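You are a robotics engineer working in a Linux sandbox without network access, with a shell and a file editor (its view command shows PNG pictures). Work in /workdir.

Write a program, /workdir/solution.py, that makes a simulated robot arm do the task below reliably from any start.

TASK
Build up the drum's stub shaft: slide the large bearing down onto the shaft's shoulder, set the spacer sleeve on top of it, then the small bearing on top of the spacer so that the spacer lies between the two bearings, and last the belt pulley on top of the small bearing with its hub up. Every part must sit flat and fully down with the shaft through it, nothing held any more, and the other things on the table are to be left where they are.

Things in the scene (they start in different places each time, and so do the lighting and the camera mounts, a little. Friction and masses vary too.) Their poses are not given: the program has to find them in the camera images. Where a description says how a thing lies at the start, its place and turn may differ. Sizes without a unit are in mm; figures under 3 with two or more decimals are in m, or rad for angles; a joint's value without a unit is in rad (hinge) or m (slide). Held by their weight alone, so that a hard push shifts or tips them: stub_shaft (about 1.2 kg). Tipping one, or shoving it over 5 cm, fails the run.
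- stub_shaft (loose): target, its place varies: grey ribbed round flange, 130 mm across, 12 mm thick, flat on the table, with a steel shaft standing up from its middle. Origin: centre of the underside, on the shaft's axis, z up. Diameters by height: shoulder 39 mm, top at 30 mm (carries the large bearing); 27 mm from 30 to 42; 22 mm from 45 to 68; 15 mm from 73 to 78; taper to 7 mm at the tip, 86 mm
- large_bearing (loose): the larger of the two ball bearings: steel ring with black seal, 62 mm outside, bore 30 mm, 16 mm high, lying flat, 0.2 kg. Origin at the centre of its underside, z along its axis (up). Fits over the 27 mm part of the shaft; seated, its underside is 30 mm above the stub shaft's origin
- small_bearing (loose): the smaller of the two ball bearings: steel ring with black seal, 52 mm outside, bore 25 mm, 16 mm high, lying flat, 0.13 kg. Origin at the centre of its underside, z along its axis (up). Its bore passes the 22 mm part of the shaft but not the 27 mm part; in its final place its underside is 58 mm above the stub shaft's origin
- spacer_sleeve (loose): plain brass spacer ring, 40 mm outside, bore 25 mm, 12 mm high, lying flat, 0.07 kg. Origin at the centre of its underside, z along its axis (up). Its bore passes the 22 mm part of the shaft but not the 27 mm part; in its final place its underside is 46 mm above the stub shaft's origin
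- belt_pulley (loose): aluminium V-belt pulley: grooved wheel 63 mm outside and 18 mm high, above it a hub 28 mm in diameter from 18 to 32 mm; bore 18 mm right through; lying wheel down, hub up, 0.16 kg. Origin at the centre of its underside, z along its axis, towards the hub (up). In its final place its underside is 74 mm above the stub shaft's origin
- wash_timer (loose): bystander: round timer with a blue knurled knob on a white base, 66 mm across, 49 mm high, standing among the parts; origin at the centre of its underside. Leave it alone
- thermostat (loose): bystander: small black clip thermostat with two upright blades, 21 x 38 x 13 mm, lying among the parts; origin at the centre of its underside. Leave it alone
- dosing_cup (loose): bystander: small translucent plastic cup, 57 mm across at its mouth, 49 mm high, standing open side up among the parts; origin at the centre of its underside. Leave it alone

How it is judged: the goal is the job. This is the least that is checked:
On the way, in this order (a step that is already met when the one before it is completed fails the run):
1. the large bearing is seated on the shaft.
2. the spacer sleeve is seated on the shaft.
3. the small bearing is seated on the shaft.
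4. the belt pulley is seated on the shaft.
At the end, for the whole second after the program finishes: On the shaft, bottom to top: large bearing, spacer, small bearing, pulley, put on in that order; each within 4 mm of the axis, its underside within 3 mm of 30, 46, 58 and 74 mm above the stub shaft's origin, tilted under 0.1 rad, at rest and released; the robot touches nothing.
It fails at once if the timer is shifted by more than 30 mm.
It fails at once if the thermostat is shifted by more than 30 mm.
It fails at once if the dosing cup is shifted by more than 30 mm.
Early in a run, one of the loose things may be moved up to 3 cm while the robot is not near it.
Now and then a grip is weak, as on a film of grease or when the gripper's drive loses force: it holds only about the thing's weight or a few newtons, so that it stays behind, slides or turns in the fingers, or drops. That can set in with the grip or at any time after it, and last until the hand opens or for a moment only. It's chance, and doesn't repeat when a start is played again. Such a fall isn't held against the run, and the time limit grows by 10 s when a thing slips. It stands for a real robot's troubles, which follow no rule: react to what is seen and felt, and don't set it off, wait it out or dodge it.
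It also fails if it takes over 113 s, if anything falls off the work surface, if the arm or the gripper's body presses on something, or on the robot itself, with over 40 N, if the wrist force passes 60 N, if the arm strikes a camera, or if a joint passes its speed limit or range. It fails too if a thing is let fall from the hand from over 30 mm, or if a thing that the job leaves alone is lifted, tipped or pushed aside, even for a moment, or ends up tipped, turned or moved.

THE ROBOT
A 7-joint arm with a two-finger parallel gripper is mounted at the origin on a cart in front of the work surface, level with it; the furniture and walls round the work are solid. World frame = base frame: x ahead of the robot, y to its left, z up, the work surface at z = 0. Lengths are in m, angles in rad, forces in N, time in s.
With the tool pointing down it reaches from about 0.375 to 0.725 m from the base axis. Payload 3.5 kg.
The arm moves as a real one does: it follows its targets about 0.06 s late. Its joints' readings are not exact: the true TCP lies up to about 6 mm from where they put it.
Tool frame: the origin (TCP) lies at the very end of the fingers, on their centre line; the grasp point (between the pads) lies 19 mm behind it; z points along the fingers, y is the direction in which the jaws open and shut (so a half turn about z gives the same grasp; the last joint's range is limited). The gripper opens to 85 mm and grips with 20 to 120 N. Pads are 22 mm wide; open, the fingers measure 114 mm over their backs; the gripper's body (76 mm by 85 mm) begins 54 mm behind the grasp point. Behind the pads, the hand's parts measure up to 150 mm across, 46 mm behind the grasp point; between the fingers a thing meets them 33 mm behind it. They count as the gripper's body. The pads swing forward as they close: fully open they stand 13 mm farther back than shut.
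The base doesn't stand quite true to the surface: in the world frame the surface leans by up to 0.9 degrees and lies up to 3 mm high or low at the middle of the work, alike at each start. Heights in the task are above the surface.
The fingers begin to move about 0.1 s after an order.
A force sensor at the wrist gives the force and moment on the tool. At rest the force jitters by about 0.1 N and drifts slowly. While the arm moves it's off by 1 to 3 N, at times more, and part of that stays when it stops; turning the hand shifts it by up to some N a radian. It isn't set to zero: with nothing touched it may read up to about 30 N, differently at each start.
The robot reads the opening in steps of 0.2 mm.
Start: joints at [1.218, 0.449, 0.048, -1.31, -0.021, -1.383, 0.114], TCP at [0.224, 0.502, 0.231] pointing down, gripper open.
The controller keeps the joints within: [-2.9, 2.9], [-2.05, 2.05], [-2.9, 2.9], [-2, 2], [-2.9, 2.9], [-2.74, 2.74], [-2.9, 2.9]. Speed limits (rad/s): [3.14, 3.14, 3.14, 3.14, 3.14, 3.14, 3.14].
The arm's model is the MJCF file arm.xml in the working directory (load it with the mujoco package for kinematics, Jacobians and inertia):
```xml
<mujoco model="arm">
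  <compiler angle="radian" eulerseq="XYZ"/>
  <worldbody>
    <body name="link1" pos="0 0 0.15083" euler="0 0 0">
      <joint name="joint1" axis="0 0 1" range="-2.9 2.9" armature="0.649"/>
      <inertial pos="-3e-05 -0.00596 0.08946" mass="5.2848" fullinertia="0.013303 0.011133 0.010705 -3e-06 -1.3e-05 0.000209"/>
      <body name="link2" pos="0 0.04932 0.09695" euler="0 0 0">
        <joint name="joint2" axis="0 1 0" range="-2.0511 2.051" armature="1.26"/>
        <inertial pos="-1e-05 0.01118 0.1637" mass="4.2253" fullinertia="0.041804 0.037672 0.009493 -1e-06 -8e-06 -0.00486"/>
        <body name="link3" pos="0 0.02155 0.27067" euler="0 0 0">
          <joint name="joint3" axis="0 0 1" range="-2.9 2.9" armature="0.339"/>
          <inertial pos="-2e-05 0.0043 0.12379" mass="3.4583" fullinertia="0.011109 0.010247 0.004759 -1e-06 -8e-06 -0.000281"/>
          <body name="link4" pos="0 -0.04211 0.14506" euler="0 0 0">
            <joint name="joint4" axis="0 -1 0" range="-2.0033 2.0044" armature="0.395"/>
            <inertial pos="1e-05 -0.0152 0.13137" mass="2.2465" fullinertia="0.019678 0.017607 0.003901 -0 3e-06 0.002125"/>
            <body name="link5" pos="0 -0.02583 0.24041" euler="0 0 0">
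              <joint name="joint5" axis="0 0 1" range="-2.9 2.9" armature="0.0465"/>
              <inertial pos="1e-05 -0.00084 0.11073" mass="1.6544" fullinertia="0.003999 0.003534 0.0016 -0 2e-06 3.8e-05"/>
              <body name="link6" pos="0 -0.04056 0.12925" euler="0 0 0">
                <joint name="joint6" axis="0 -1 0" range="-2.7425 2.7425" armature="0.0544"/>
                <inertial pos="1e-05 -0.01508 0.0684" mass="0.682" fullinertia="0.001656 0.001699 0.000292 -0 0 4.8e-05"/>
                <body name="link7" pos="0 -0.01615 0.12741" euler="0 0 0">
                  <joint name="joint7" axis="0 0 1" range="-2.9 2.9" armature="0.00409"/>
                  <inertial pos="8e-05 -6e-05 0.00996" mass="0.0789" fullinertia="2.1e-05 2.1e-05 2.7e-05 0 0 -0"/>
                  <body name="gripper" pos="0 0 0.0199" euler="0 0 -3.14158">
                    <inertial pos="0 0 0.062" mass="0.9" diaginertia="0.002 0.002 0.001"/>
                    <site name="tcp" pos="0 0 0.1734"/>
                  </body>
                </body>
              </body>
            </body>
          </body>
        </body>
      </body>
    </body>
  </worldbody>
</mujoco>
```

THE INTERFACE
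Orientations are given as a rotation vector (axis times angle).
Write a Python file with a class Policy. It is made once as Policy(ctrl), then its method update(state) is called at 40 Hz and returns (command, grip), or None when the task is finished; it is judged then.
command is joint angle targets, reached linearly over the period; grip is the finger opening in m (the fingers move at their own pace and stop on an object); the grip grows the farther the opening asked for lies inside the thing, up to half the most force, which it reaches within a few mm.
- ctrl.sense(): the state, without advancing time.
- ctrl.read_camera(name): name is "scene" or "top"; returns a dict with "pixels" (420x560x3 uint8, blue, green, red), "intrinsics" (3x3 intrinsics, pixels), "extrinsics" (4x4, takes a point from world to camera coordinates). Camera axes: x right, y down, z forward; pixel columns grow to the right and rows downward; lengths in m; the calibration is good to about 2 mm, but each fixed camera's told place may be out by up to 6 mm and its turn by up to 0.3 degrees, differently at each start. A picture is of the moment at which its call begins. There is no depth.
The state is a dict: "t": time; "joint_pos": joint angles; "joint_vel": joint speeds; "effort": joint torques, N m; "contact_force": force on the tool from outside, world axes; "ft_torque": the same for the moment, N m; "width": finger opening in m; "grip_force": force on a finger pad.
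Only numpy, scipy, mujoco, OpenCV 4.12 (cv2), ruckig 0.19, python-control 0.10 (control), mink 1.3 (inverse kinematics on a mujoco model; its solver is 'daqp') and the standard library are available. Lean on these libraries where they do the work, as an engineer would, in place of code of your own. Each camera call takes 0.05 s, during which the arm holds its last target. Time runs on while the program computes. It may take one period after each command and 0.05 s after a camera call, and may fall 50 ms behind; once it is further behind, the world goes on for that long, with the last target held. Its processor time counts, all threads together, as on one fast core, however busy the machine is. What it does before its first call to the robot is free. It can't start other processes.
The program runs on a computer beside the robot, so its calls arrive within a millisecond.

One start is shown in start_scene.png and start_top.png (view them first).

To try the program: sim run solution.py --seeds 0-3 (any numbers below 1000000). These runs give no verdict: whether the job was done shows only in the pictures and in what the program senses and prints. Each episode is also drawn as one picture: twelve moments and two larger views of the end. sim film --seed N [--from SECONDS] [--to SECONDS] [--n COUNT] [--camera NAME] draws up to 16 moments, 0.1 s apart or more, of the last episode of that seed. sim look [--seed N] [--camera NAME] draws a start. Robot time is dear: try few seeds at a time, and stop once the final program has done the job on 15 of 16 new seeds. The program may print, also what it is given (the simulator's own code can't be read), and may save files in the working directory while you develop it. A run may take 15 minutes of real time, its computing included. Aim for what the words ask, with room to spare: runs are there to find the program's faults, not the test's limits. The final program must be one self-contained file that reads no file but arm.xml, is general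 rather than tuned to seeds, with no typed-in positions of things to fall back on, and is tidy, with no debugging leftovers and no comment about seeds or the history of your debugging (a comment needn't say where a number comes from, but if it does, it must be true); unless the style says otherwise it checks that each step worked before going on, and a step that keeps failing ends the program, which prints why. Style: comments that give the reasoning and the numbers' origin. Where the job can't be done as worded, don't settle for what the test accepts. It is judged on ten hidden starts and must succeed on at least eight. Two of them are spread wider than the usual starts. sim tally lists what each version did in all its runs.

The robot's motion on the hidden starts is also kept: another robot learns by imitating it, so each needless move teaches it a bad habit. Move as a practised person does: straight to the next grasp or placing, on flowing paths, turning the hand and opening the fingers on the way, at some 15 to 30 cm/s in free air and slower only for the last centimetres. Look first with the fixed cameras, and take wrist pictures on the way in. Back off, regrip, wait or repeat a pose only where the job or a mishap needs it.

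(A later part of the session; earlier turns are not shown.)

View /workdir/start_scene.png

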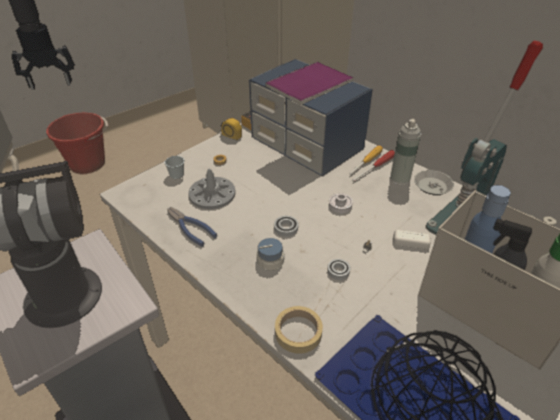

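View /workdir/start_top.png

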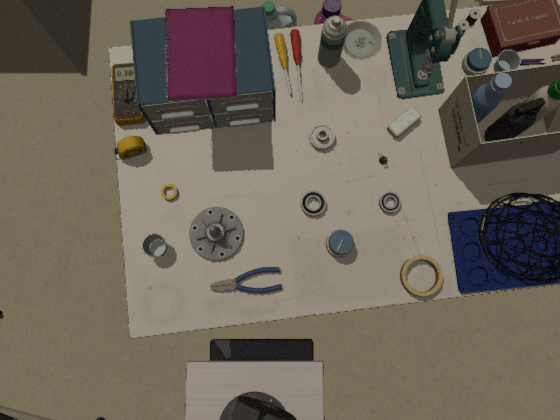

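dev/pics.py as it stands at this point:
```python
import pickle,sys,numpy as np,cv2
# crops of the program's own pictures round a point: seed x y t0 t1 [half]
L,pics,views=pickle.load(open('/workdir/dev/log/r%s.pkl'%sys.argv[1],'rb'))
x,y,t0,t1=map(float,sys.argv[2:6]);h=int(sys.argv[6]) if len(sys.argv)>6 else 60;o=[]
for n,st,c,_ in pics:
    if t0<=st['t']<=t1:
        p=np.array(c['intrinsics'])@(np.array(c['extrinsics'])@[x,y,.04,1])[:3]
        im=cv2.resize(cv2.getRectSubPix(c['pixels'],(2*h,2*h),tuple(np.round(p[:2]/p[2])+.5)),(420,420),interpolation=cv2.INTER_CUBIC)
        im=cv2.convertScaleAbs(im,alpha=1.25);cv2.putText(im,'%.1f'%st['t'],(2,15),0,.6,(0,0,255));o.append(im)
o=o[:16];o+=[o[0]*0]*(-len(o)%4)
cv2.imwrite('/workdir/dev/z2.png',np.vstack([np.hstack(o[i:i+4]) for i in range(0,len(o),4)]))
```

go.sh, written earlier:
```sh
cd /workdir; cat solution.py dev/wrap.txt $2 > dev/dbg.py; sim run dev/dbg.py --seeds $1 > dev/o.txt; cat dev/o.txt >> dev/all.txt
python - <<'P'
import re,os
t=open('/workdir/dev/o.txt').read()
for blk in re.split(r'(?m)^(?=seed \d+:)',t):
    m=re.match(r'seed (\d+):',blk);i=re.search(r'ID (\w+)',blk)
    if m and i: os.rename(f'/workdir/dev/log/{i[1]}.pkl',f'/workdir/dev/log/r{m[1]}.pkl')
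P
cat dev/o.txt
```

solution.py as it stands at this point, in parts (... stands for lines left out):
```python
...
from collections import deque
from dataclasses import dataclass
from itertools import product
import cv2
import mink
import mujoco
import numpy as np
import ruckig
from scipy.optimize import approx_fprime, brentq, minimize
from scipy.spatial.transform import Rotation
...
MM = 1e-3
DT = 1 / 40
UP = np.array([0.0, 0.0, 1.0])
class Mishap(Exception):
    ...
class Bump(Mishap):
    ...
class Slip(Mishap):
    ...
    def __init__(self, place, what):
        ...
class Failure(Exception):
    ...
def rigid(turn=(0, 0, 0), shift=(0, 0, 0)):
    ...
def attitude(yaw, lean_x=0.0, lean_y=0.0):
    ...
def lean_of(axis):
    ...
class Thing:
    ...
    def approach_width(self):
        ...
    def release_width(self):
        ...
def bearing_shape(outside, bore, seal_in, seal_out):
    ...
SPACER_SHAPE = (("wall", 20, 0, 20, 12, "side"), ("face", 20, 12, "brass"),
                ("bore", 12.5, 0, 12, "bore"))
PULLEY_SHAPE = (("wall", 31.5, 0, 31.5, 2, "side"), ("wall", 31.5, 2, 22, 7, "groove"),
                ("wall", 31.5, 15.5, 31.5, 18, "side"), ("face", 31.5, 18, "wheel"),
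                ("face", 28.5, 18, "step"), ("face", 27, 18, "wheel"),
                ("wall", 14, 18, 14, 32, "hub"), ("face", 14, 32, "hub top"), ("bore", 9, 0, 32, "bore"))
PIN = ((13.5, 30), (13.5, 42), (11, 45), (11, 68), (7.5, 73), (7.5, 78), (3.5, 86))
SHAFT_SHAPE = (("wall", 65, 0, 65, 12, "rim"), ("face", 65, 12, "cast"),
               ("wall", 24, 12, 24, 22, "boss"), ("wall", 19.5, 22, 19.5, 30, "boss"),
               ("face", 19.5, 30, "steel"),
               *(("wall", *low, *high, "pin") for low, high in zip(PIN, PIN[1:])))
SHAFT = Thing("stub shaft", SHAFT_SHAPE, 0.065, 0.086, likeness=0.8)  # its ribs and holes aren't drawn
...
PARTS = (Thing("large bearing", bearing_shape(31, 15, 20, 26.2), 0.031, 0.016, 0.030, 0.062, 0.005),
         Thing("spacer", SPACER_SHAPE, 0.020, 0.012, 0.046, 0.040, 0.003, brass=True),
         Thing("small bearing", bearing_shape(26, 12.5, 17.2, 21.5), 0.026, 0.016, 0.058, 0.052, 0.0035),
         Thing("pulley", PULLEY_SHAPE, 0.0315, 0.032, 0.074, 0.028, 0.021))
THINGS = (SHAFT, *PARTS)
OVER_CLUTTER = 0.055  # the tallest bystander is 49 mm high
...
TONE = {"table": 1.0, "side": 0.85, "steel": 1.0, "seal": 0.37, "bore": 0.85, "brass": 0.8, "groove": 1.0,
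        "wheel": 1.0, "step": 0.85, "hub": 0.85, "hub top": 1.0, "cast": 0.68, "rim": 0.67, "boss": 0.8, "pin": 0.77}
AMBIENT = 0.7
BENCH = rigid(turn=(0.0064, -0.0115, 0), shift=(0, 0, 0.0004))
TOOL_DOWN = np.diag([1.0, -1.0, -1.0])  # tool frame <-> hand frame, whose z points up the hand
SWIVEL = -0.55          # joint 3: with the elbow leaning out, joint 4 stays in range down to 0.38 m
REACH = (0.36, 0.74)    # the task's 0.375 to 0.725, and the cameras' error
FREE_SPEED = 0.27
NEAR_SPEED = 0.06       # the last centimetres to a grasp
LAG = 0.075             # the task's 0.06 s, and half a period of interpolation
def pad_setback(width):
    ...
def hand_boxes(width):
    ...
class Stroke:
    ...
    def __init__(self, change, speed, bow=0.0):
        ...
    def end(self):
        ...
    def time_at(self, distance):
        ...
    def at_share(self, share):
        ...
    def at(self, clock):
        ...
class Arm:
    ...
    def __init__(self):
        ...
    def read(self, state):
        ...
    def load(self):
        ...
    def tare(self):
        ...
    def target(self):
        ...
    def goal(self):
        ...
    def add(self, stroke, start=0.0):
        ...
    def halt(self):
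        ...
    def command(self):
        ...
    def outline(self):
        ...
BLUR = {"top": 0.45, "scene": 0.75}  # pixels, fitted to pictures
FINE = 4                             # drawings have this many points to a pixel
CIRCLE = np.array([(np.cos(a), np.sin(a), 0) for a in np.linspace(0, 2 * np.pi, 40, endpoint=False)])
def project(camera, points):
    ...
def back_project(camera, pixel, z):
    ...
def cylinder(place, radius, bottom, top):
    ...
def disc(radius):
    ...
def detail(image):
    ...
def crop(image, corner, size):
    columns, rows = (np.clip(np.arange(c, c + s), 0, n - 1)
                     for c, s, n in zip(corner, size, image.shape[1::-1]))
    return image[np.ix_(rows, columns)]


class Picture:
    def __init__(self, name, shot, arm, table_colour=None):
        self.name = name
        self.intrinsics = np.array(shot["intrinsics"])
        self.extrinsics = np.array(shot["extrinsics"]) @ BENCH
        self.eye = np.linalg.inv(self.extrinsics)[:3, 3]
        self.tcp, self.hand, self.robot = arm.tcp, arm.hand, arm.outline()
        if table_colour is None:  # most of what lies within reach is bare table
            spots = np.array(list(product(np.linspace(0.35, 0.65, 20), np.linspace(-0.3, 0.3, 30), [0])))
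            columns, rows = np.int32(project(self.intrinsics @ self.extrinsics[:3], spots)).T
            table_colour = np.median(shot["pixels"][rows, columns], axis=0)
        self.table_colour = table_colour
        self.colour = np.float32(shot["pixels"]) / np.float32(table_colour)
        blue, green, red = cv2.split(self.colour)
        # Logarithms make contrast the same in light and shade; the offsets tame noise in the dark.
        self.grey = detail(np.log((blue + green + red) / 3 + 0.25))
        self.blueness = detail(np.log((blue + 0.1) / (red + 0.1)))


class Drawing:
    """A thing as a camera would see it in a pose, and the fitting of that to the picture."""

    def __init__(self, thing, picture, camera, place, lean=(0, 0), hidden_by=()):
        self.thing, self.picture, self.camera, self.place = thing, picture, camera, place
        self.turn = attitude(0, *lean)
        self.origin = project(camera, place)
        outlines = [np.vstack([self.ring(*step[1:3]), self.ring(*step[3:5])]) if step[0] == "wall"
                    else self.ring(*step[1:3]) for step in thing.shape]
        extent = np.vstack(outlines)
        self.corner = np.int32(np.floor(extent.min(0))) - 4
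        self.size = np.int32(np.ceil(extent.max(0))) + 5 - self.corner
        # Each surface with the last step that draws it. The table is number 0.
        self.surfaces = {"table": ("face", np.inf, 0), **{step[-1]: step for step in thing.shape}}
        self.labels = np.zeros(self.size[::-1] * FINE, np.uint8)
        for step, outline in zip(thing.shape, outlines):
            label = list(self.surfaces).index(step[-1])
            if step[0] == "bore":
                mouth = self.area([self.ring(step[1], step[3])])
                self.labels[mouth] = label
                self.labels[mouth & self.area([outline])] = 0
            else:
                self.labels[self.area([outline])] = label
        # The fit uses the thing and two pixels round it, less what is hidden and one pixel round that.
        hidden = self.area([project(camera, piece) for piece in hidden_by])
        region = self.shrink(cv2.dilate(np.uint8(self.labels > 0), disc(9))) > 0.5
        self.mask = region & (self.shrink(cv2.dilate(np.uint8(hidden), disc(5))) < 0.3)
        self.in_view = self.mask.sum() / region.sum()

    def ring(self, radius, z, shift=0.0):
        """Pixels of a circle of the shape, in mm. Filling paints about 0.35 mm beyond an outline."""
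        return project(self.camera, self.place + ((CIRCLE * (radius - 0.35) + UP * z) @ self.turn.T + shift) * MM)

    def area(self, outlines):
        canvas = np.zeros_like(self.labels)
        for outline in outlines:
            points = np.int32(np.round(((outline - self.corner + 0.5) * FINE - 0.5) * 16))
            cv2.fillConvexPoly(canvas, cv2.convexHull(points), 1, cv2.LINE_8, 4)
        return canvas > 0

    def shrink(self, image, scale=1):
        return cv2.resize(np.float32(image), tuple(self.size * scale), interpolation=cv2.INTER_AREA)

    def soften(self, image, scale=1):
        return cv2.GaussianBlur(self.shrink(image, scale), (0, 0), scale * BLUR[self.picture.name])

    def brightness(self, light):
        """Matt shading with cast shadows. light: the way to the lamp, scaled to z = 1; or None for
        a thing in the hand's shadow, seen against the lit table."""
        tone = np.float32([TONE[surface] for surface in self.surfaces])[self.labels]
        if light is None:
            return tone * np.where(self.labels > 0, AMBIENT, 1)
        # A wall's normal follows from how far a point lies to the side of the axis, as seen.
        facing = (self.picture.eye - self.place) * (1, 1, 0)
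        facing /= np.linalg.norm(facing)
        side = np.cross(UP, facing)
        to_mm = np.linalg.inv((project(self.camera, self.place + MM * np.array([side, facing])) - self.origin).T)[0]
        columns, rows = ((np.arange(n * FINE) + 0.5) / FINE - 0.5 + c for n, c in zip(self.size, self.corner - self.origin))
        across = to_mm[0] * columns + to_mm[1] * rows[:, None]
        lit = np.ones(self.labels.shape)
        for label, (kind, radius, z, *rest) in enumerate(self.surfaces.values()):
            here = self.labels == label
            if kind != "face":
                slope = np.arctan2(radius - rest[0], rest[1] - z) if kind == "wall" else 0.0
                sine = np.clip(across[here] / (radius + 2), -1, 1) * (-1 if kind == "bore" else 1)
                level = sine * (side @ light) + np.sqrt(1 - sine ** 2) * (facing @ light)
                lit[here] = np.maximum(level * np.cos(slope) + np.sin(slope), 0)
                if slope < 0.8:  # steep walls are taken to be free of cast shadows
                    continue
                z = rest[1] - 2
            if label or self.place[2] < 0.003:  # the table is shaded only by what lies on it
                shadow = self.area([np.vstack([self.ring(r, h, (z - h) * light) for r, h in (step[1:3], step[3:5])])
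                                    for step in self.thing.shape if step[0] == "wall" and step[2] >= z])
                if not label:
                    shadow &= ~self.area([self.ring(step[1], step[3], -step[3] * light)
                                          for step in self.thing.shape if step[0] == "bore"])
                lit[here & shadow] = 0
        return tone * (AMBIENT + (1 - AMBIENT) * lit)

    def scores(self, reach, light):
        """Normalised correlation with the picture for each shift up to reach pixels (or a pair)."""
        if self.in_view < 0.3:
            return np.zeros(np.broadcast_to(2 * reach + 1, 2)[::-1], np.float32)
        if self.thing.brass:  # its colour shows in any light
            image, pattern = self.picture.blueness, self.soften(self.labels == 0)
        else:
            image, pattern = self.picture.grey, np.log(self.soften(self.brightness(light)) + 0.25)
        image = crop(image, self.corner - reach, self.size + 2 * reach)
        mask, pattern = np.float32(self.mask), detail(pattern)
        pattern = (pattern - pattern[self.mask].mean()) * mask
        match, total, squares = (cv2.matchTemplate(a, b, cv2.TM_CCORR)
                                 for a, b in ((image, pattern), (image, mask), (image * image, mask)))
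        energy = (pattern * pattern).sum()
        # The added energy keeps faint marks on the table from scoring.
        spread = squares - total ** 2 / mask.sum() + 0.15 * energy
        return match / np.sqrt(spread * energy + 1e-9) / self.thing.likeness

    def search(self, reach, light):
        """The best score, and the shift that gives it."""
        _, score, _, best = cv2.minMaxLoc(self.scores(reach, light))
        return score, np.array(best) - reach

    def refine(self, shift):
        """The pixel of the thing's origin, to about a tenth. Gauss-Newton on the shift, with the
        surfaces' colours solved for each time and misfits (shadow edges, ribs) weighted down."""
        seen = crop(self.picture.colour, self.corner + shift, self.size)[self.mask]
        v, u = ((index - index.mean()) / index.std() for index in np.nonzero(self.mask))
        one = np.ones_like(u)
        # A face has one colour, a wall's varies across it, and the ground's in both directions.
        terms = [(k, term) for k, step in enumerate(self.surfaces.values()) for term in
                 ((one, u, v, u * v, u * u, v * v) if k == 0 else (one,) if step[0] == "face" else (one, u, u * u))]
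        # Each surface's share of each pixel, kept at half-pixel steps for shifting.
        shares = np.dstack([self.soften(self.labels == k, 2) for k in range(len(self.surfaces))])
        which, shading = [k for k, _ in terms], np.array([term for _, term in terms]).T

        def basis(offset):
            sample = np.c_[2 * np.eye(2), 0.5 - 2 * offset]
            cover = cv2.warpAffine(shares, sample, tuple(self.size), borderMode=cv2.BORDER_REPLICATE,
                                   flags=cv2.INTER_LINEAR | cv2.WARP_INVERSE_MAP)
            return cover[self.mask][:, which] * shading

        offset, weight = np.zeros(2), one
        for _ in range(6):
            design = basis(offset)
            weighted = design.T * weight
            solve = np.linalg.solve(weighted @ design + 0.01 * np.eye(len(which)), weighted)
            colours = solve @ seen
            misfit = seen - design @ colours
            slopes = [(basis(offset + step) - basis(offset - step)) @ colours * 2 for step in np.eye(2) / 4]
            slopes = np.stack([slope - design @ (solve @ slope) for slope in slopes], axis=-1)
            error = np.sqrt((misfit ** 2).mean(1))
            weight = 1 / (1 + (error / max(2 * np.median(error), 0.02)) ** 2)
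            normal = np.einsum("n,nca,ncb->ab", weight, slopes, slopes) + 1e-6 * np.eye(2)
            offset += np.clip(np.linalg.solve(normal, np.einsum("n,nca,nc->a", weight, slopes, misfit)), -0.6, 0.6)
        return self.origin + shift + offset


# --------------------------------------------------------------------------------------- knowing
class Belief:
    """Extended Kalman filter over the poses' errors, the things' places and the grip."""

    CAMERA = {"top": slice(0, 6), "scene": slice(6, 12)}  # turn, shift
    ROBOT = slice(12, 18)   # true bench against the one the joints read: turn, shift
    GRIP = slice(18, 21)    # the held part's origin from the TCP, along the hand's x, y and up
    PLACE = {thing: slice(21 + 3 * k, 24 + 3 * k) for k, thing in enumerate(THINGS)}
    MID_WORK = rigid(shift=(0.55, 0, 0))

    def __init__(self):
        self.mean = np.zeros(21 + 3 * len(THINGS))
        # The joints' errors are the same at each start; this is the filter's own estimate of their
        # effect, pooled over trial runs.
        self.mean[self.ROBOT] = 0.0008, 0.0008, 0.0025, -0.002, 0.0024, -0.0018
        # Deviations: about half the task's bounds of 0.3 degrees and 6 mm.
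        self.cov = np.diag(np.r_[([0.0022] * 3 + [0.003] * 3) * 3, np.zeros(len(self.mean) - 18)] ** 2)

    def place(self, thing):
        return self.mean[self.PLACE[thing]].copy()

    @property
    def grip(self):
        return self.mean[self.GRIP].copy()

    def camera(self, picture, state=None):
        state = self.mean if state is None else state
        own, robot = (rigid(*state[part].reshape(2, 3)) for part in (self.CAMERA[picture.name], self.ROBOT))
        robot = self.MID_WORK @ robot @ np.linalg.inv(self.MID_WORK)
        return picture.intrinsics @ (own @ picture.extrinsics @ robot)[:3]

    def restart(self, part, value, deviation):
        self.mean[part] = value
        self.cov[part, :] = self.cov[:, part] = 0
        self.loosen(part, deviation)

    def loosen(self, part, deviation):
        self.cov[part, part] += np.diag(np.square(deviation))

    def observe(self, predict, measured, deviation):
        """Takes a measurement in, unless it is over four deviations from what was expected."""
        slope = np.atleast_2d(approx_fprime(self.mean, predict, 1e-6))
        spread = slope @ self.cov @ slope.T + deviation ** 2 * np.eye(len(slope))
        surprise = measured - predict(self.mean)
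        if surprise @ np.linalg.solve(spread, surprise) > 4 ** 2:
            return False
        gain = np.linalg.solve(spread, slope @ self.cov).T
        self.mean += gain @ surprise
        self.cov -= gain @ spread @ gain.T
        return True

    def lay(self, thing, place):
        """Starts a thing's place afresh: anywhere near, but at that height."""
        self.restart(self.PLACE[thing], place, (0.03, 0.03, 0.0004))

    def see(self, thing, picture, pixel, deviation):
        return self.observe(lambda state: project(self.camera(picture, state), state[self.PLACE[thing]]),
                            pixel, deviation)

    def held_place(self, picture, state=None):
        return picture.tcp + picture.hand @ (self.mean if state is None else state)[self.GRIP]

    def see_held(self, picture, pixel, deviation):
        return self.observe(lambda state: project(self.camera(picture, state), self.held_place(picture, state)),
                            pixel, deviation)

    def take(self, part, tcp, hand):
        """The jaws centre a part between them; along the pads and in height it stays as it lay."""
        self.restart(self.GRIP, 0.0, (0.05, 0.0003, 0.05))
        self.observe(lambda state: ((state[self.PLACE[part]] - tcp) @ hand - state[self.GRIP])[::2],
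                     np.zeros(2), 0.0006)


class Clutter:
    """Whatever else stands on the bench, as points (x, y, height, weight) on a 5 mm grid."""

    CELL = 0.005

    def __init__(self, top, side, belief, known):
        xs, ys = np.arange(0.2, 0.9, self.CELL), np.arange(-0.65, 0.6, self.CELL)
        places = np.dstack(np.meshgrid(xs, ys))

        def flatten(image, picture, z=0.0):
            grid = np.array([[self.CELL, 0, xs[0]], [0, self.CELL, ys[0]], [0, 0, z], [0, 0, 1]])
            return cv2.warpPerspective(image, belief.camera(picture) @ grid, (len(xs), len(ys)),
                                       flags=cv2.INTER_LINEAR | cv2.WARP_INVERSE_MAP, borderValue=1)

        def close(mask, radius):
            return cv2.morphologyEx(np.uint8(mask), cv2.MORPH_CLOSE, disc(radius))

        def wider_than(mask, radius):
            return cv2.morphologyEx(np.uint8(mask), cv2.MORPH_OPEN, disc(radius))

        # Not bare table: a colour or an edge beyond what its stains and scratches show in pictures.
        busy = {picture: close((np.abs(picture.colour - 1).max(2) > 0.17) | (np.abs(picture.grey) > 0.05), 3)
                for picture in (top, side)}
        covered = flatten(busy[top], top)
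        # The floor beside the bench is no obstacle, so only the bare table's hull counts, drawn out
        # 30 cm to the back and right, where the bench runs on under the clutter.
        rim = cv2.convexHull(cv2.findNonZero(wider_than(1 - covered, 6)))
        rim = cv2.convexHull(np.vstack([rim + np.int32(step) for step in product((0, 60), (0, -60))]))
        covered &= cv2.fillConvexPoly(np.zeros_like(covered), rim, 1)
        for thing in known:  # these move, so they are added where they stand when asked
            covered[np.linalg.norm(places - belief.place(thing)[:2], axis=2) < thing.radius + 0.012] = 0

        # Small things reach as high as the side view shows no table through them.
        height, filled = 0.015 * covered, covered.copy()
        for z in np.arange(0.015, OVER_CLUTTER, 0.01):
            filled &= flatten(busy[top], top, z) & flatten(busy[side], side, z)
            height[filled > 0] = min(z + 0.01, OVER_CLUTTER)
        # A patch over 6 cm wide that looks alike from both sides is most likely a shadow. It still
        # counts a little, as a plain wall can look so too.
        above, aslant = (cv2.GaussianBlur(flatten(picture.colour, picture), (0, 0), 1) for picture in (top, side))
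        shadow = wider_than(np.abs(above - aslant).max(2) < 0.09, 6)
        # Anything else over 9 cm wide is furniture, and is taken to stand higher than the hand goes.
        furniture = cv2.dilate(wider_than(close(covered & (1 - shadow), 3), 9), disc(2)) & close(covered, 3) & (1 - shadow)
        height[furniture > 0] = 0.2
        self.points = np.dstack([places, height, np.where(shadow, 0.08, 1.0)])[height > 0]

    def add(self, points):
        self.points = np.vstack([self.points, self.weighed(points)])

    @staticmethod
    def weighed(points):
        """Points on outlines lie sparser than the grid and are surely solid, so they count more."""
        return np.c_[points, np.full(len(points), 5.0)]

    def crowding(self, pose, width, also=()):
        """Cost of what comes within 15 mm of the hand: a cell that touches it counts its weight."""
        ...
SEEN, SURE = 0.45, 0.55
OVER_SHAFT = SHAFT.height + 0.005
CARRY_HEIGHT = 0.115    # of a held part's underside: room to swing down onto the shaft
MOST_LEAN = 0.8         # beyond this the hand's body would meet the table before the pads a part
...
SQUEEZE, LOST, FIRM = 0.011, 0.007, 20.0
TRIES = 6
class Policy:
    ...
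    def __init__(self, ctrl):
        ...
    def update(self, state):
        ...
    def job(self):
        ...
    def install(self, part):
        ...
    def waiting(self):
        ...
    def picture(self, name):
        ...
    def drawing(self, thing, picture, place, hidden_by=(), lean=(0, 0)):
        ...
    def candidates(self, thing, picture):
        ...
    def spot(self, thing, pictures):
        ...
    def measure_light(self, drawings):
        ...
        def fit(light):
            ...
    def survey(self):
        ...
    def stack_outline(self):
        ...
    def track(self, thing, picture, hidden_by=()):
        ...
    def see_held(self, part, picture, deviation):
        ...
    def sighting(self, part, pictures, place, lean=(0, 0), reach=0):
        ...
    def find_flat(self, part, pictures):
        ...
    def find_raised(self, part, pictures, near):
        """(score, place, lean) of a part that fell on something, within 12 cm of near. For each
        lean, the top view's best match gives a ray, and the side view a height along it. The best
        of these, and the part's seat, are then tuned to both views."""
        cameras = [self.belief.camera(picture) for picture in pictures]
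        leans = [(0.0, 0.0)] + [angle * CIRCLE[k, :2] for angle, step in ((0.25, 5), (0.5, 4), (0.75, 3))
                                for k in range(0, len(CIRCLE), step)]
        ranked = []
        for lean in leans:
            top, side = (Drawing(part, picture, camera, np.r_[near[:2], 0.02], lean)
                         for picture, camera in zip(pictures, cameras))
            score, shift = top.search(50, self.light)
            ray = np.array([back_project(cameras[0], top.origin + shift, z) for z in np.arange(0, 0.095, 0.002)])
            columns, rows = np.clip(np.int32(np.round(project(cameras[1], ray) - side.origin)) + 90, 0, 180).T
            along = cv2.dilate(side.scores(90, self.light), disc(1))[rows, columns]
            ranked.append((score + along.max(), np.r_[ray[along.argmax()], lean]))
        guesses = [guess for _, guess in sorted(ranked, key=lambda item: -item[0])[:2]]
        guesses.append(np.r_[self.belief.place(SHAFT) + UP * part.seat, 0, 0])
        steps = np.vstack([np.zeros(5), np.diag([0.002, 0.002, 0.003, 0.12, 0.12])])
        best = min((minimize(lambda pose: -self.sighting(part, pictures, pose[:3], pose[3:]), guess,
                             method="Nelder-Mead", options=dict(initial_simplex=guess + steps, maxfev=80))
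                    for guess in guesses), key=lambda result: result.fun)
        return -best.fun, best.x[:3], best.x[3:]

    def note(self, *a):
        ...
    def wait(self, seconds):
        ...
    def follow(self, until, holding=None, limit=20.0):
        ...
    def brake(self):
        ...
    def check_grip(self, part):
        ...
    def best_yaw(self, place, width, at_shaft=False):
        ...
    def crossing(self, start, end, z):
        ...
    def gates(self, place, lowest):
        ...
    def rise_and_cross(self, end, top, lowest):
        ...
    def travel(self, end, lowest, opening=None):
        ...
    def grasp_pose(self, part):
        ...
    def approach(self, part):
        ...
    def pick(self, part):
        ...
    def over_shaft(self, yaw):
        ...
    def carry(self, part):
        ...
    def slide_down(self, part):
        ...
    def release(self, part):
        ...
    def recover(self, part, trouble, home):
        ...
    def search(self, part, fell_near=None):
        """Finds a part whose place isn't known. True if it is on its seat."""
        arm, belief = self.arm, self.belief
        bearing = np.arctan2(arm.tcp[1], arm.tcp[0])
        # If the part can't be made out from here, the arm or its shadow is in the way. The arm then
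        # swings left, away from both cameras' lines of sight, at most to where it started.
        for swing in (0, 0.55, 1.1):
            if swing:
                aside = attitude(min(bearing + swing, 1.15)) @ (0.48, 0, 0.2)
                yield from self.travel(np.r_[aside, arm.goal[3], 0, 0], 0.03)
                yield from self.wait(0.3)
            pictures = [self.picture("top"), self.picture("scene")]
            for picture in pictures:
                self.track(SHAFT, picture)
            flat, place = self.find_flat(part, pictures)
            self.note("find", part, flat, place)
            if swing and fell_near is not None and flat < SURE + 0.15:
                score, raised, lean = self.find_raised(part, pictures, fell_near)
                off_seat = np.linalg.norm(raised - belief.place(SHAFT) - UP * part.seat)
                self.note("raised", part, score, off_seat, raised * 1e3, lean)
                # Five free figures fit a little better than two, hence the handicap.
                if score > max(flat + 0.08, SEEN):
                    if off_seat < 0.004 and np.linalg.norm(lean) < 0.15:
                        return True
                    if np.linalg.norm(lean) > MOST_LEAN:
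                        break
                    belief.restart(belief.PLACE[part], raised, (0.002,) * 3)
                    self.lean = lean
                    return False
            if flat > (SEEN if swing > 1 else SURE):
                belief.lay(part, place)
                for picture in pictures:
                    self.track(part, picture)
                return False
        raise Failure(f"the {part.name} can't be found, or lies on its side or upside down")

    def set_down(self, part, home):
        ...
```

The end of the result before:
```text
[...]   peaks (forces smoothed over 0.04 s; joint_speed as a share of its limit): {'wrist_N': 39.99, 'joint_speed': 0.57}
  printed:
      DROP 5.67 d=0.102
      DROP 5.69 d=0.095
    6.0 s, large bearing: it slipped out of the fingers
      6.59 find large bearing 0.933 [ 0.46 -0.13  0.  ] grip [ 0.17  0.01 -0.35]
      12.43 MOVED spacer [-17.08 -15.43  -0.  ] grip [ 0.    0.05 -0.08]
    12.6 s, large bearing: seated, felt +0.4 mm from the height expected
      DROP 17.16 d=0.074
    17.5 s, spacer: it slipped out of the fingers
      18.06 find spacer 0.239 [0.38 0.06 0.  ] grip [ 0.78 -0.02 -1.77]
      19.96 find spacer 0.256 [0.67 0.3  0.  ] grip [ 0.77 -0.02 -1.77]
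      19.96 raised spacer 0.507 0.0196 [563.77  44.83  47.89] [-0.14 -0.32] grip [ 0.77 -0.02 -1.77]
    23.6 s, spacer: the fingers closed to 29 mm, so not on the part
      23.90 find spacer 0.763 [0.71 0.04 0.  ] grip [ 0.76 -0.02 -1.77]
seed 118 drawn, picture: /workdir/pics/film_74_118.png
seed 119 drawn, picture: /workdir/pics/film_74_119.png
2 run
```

```bash
cd /workdir; python dev/pics.py 118 .56 -.04 5 13 110; sim film --seed 119 --from 17 --to 25.2 --n 12; ls dev/log
```

View /workdir/dev/z2.png

View /workdir/pics/film_74_119.png

```text
picture: /workdir/pics/part_0_119.png
p2.pkl
probe_2604a5b5.pkl
probe_5753ac4f.pkl
r0.pkl
r1.pkl
r10.pkl
r102.pkl
r11.pkl
r111.pkl
r113.pkl
r114.pkl
r116.pkl
r117.pkl
r118.pkl
r2.pkl
r3.pkl
r4.pkl
r5.pkl
r6.pkl
r7.pkl
r8.pkl
r9.pkl
```

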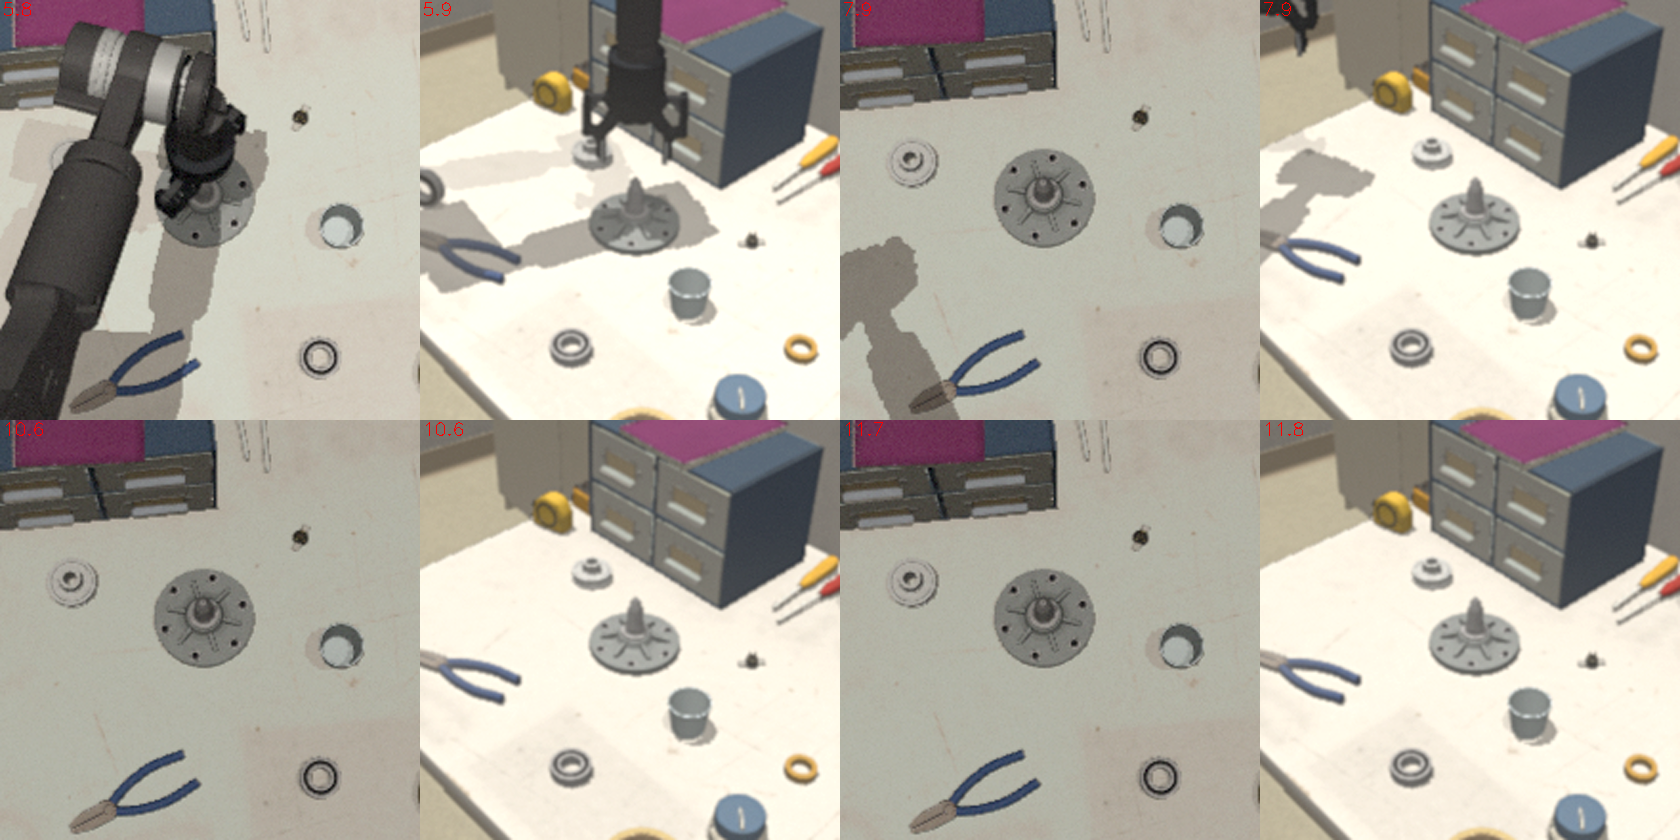

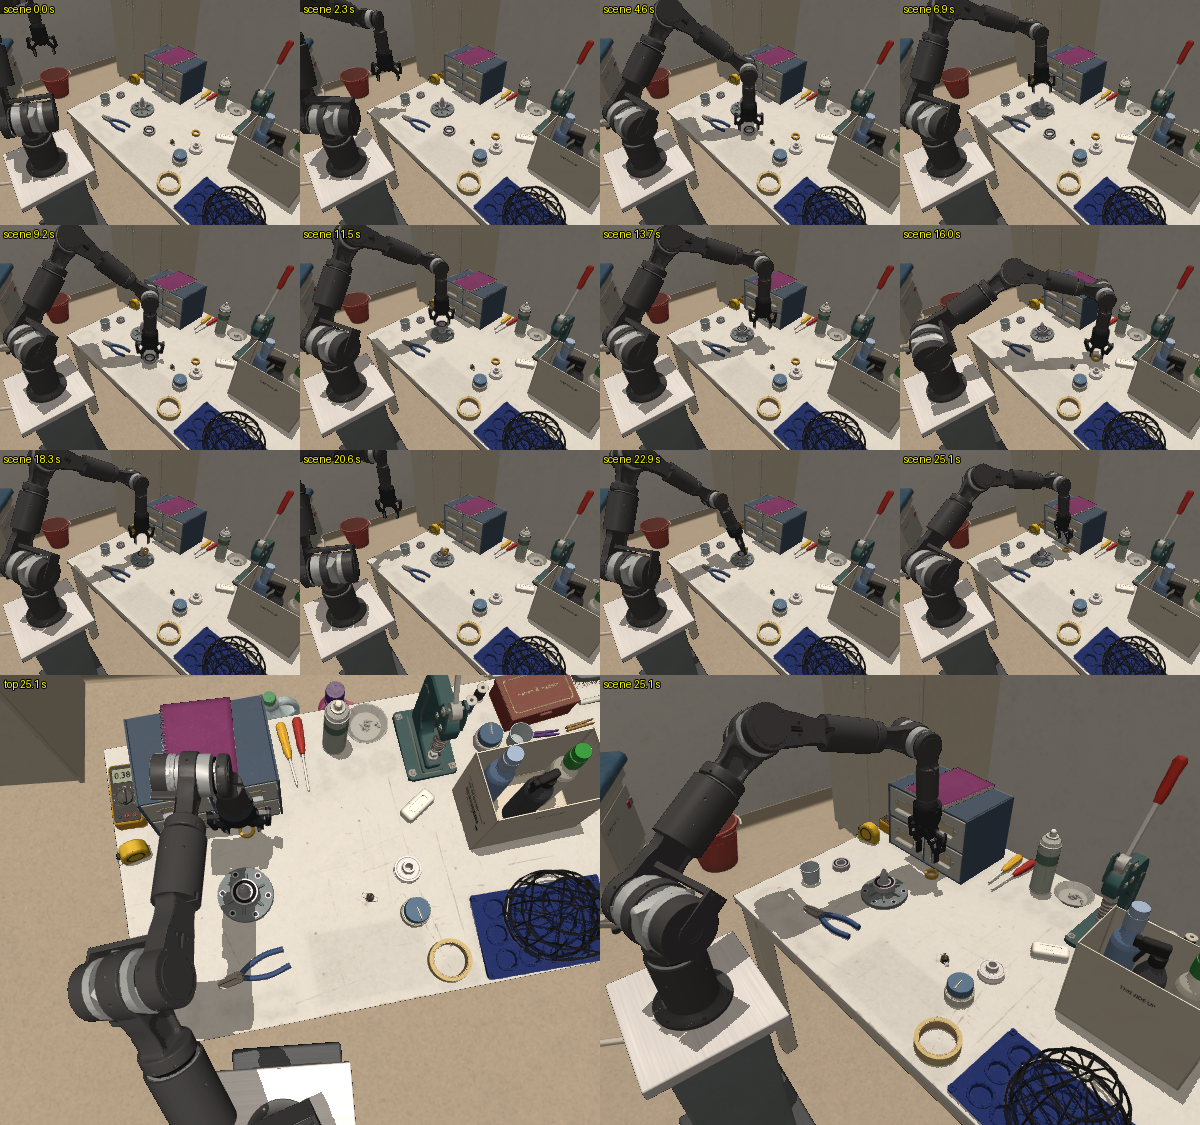

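```bash
cd /workdir; (cat dev/drop.txt; cat <<'E'
    def recover(s,part,trouble,home):
        if 'closed to' in str(trouble): raise Failure('dev stop')
        return (yield from super().recover(part,trouble,home))
    def approach(s,part):
        yield from super().approach(part)
        if s.lean is not None: s.picture('top'); s.picture('scene')
E
) > dev/drop2.txt; bash dev/go.sh 119 dev/drop2.txt | grep -vE ' (survey|held|track|seat) '; python dev/pics.py 119 .55 .04 17 26 34
```

View /workdir/dev/z2.png

```text
seed 119: ran (27.17 s, 2.5 s of it while the program computed)
  peaks (forces smoothed over 0.04 s; joint_speed as a share of its limit): {'wrist_N': 20.16, 'joint_speed': 0.3}
  printed:
      DROP 5.70 d=0.102
      DROP 5.72 d=0.095
    6.0 s, large bearing: it slipped out of the fingers
      6.62 find large bearing 0.84 [ 0.46 -0.13  0.  ] grip [ 0.17  0.01 -0.35]
      12.47 MOVED spacer [-17.06 -15.43   0.  ] grip [ 0.01  0.01 -0.11]
    12.6 s, large bearing: seated, felt +0.4 mm from the height expected
      DROP 17.19 d=0.074
    17.5 s, spacer: it slipped out of the fingers
      18.09 find spacer 0.245 [0.38 0.06 0.  ] grip [ 0.88 -0.02 -1.78]
      20.00 find spacer 0.24 [ 0.38 -0.    0.  ] grip [ 0.88 -0.02 -1.78]
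      20.00 raised spacer 0.485 0.0196 [564.31  47.17  46.87] [-0.12 -0.28] grip [ 0.88 -0.02 -1.78]
    22.6 s, spacer: the hand met something
      22.94 find spacer 0.238 [ 0.38 -0.    0.  ] grip [ 0.95 -0.02 -1.78]
      25.02 find spacer 0.24 [ 0.38 -0.    0.  ] grip [ 0.93 -0.02 -1.78]
      25.02 raised spacer 0.681 0.0244 [555.89  43.09  66.89] [1.12 1.13] grip [ 0.93 -0.02 -1.78]
    Stopped at 25.0 s: the spacer can't be found, or lies on its side or upside down
    ID 92939448 robot [ 2.16  1.21  2.44 -3.13  2.2  -3.18] shaft [ 0.54  0.05 -0.  ]
seed 119 drawn, picture: /workdir/pics/film_75_119.png
1 run
```

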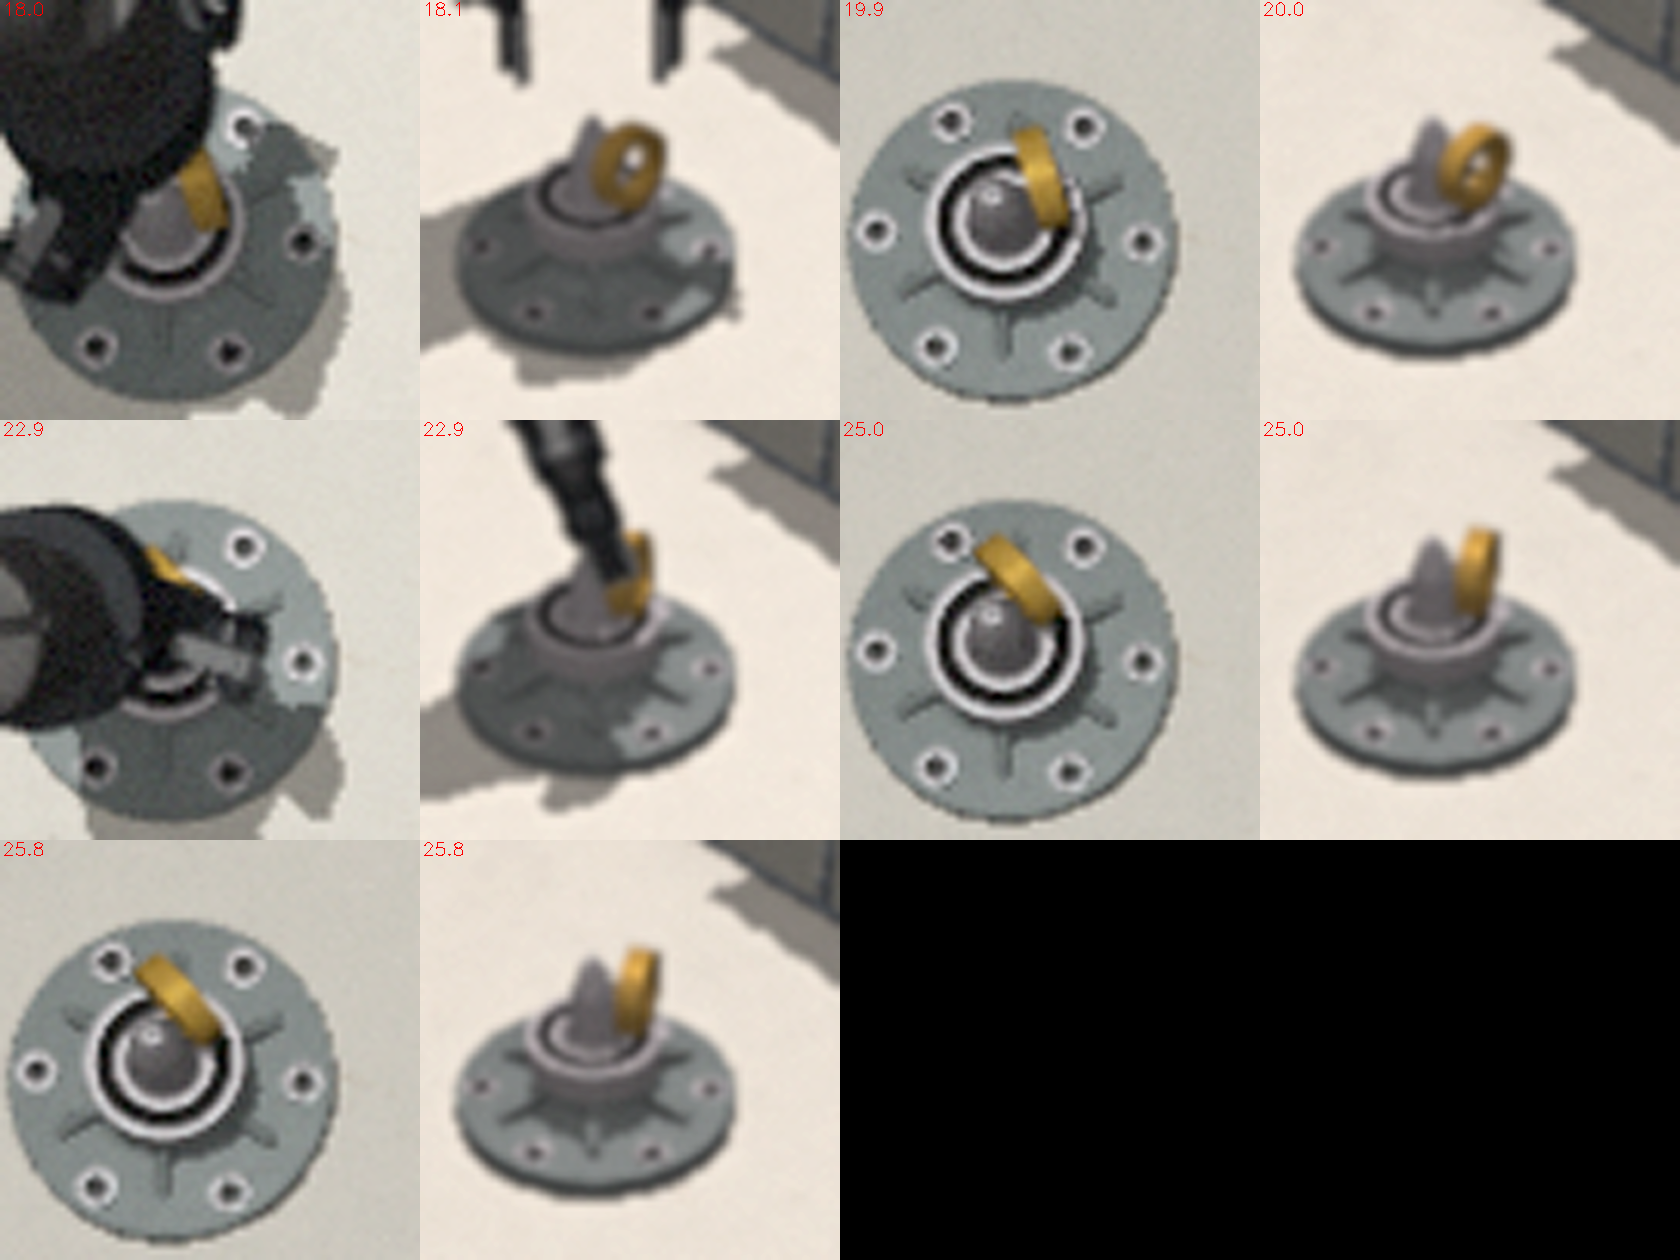

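```bash
cd /workdir; python - <<'E'
s=open('solution.py').read()
def rep(a,b):
    global s
    assert s.count(a)==1,(s.count(a),a)
    s=s.replace(a,b)
rep("((0.25, 5), (0.5, 4), (0.75, 3))\n","((0.25, 5), (0.5, 4), (0.8, 4), (1.4, 4))\n")
rep("max(flat + 0.08, SEEN)","max(flat + 0.08, SURE)")
rep('''            if flat > (SEEN if swing > 1 else SURE):
''','''            if flat > (SEEN if swing > 1 else SURE):
                if self.clutter.furniture_within(place, 0.04):  # the hand's body is 76 mm thick
                    raise Failure(f"the {part.name} lies too close to the furniture for the hand")
''')
rep('''    @staticmethod
    def weighed''','''    def furniture_within(self, place, distance):
        tall = self.points[self.points[:, 2] > 2 * OVER_CLUTTER]
        return (np.linalg.norm(tall[:, :2] - place[:2], axis=1) < distance).any()

    @staticmethod
    def weighed''')
open('solution.py','w').write(s)
E
cat > dev/lay.txt <<'E'

class Policy(Policy):
    todo=None; until=0; e=np.zeros(2)
    def carry(s,part):
        if s.todo is None:
            s.g=np.random.default_rng(int(abs(s.arm.free_force[0])*1e4)); s.todo=dict(zip(PARTS,[[52],[58],[66],[70]]))
        a=s.g.uniform(0,6.3); s.e=(s.todo[part].pop(0) if s.todo[part] else 0)*1e-3*np.array([np.cos(a),np.sin(a)]); print('  INJECT',s.e*1e3)
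        yield from super().carry(part)
    def over_shaft(s,yaw): return super().over_shaft(yaw)+s.e
    def slide_down(s,part):
        if s.e.any():
            a=s.arm; yield from s.follow(a.add(Stroke(UP*(.033-s.belief.grip[2]-a.goal[2]),.1)).end+.1)
            a.opening=part.release_width; s.holding=False; yield from s.wait(.3); raise Mishap('laid on the flange')
        yield from super().slide_down(part)
    def update(s,st):
        if st['t']>95: s.steps=iter(())
        return super().update(st)
E
bash dev/go.sh 122 dev/lay.txt | grep -vE ' (survey|track) '
```

```text
seed 122: ran (54.72 s, 2.49 s of it while the program computed)
  peaks (forces smoothed over 0.04 s; joint_speed as a share of its limit): {'wrist_N': 19.19, 'joint_speed': 0.5}
  printed:
      5.49 held large bearing scene 0.853 [-1.27 -0.23] 0.574 grip [ 0.05  0.   -0.08]
      INJECT [-51.74  -5.23]
      7.29 held large bearing scene 0.816 [0.06 0.29] 0.747 grip [ 0.31  0.02 -0.05]
    8.7 s, large bearing: laid on the flange
      9.07 find large bearing 0.766 [ 0.49 -0.04  0.  ] grip [ 0.29 -0.04 -0.21]
      11.92 held large bearing scene 0 [-5 -5] 0.285 grip [ 0.57  0.   -0.04]
      INJECT [-0.  0.]
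      13.57 held large bearing scene 0.706 [-0.09  0.48] 0.761 grip [ 0.57  0.   -0.04]
      15.59 seat large bearing 0.000221 [-0.02  0.21  5.33] grip [ 1.11  0.13 -0.23]
      15.62 MOVED spacer [-26.01   1.04   0.  ] grip [ 1.11  0.13 -0.23]
    15.8 s, large bearing: seated, felt +0.2 mm from the height expected
      18.92 held spacer scene 0.766 [ 0.01 -0.22] 0.491 grip [ 0.26  0.   -1.88]
      INJECT [57.21  9.53]
    19.2 s, spacer: the grip went weak
      20.72 held spacer scene 0.779 [ 0.13 -0.08] 0.49 grip [ 0.08  0.   -2.04]
      INJECT [ 0. -0.]
      22.87 held spacer scene 0.708 [-0.01  0.05] 0.6 grip [ 0.16 -0.02 -2.  ]
      24.57 seat spacer -0.000258 [0.2  0.24 5.55] grip [ 0.11 -0.01 -2.04]
    24.7 s, spacer: seated, felt -0.3 mm from the height expected
      26.97 held small bearing scene 0.818 [-0.11 -0.09] 0.61 grip [ 0.1   0.   -0.66]
      INJECT [-64.44  14.27]
      28.22 held small bearing scene 0.732 [0.1  0.56] 0.677 grip [ 0.25  0.02 -0.62]
    29.6 s, small bearing: laid on the flange
      29.99 find small bearing 0.421 [0.5  0.01 0.  ] grip [-0.6  -0.13 -1.06]
      32.19 find small bearing 0.697 [0.5 0.  0. ] grip [-0.6  -0.13 -1.06]
      32.19 raised small bearing 0.831 0.101 [504.05   1.86   5.12] [-0.04 -0.22] grip [-0.6  -0.13 -1.06]
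      35.86 held small bearing scene 0 [-5 -5] 0.18 grip [-0.34  0.   -0.29]
      INJECT [0. 0.]
      37.78 held small bearing scene 0.678 [ 0.01 -0.01] 0.7 grip [-0.34  0.   -0.29]
      39.18 seat small bearing 0.00023 [0.77 1.17 3.64] grip [-0.33 -0.02 -0.28]
    39.4 s, small bearing: seated, felt +0.2 mm from the height expected
      41.51 held pulley scene 0.395 [0 1] 0.62 grip [ -0.71   0.   -20.87]
      INJECT [36.45 59.76]
      42.96 held pulley scene 0.391 [0 0] 0.667 grip [ -0.71   0.   -20.87]
    44.4 s, pulley: laid on the flange
      44.73 find pulley 0.448 [0.45 0.27 0.  ] grip [ -0.69   0.   -20.89]
      47.16 find pulley 0.7 [0.64 0.08 0.  ] grip [ -0.69   0.   -20.89]
      50.14 held pulley scene 0.253 [-3 -2] 0.654 grip [ -1.18   0.   -20.89]
      INJECT [-0.  0.]
      51.34 held pulley scene 0.292 [ 0 -1] 0.672 grip [ -1.18   0.   -20.89]
      52.42 seat pulley -3.33e-05 [0.14 0.3  5.17] grip [ -1.19   0.   -20.89]
    52.6 s, pulley: seated, felt -0.0 mm from the height expected
    Done at 53.3 s: all four parts are seated
    ID 9cffd1eb robot [ 0.6   0.82  2.41 -3.04  3.04 -2.95] shaft [ 0.59 -0.01  0.  ]
seed 122 drawn, picture: /workdir/pics/film_76_122.png
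1 run
```

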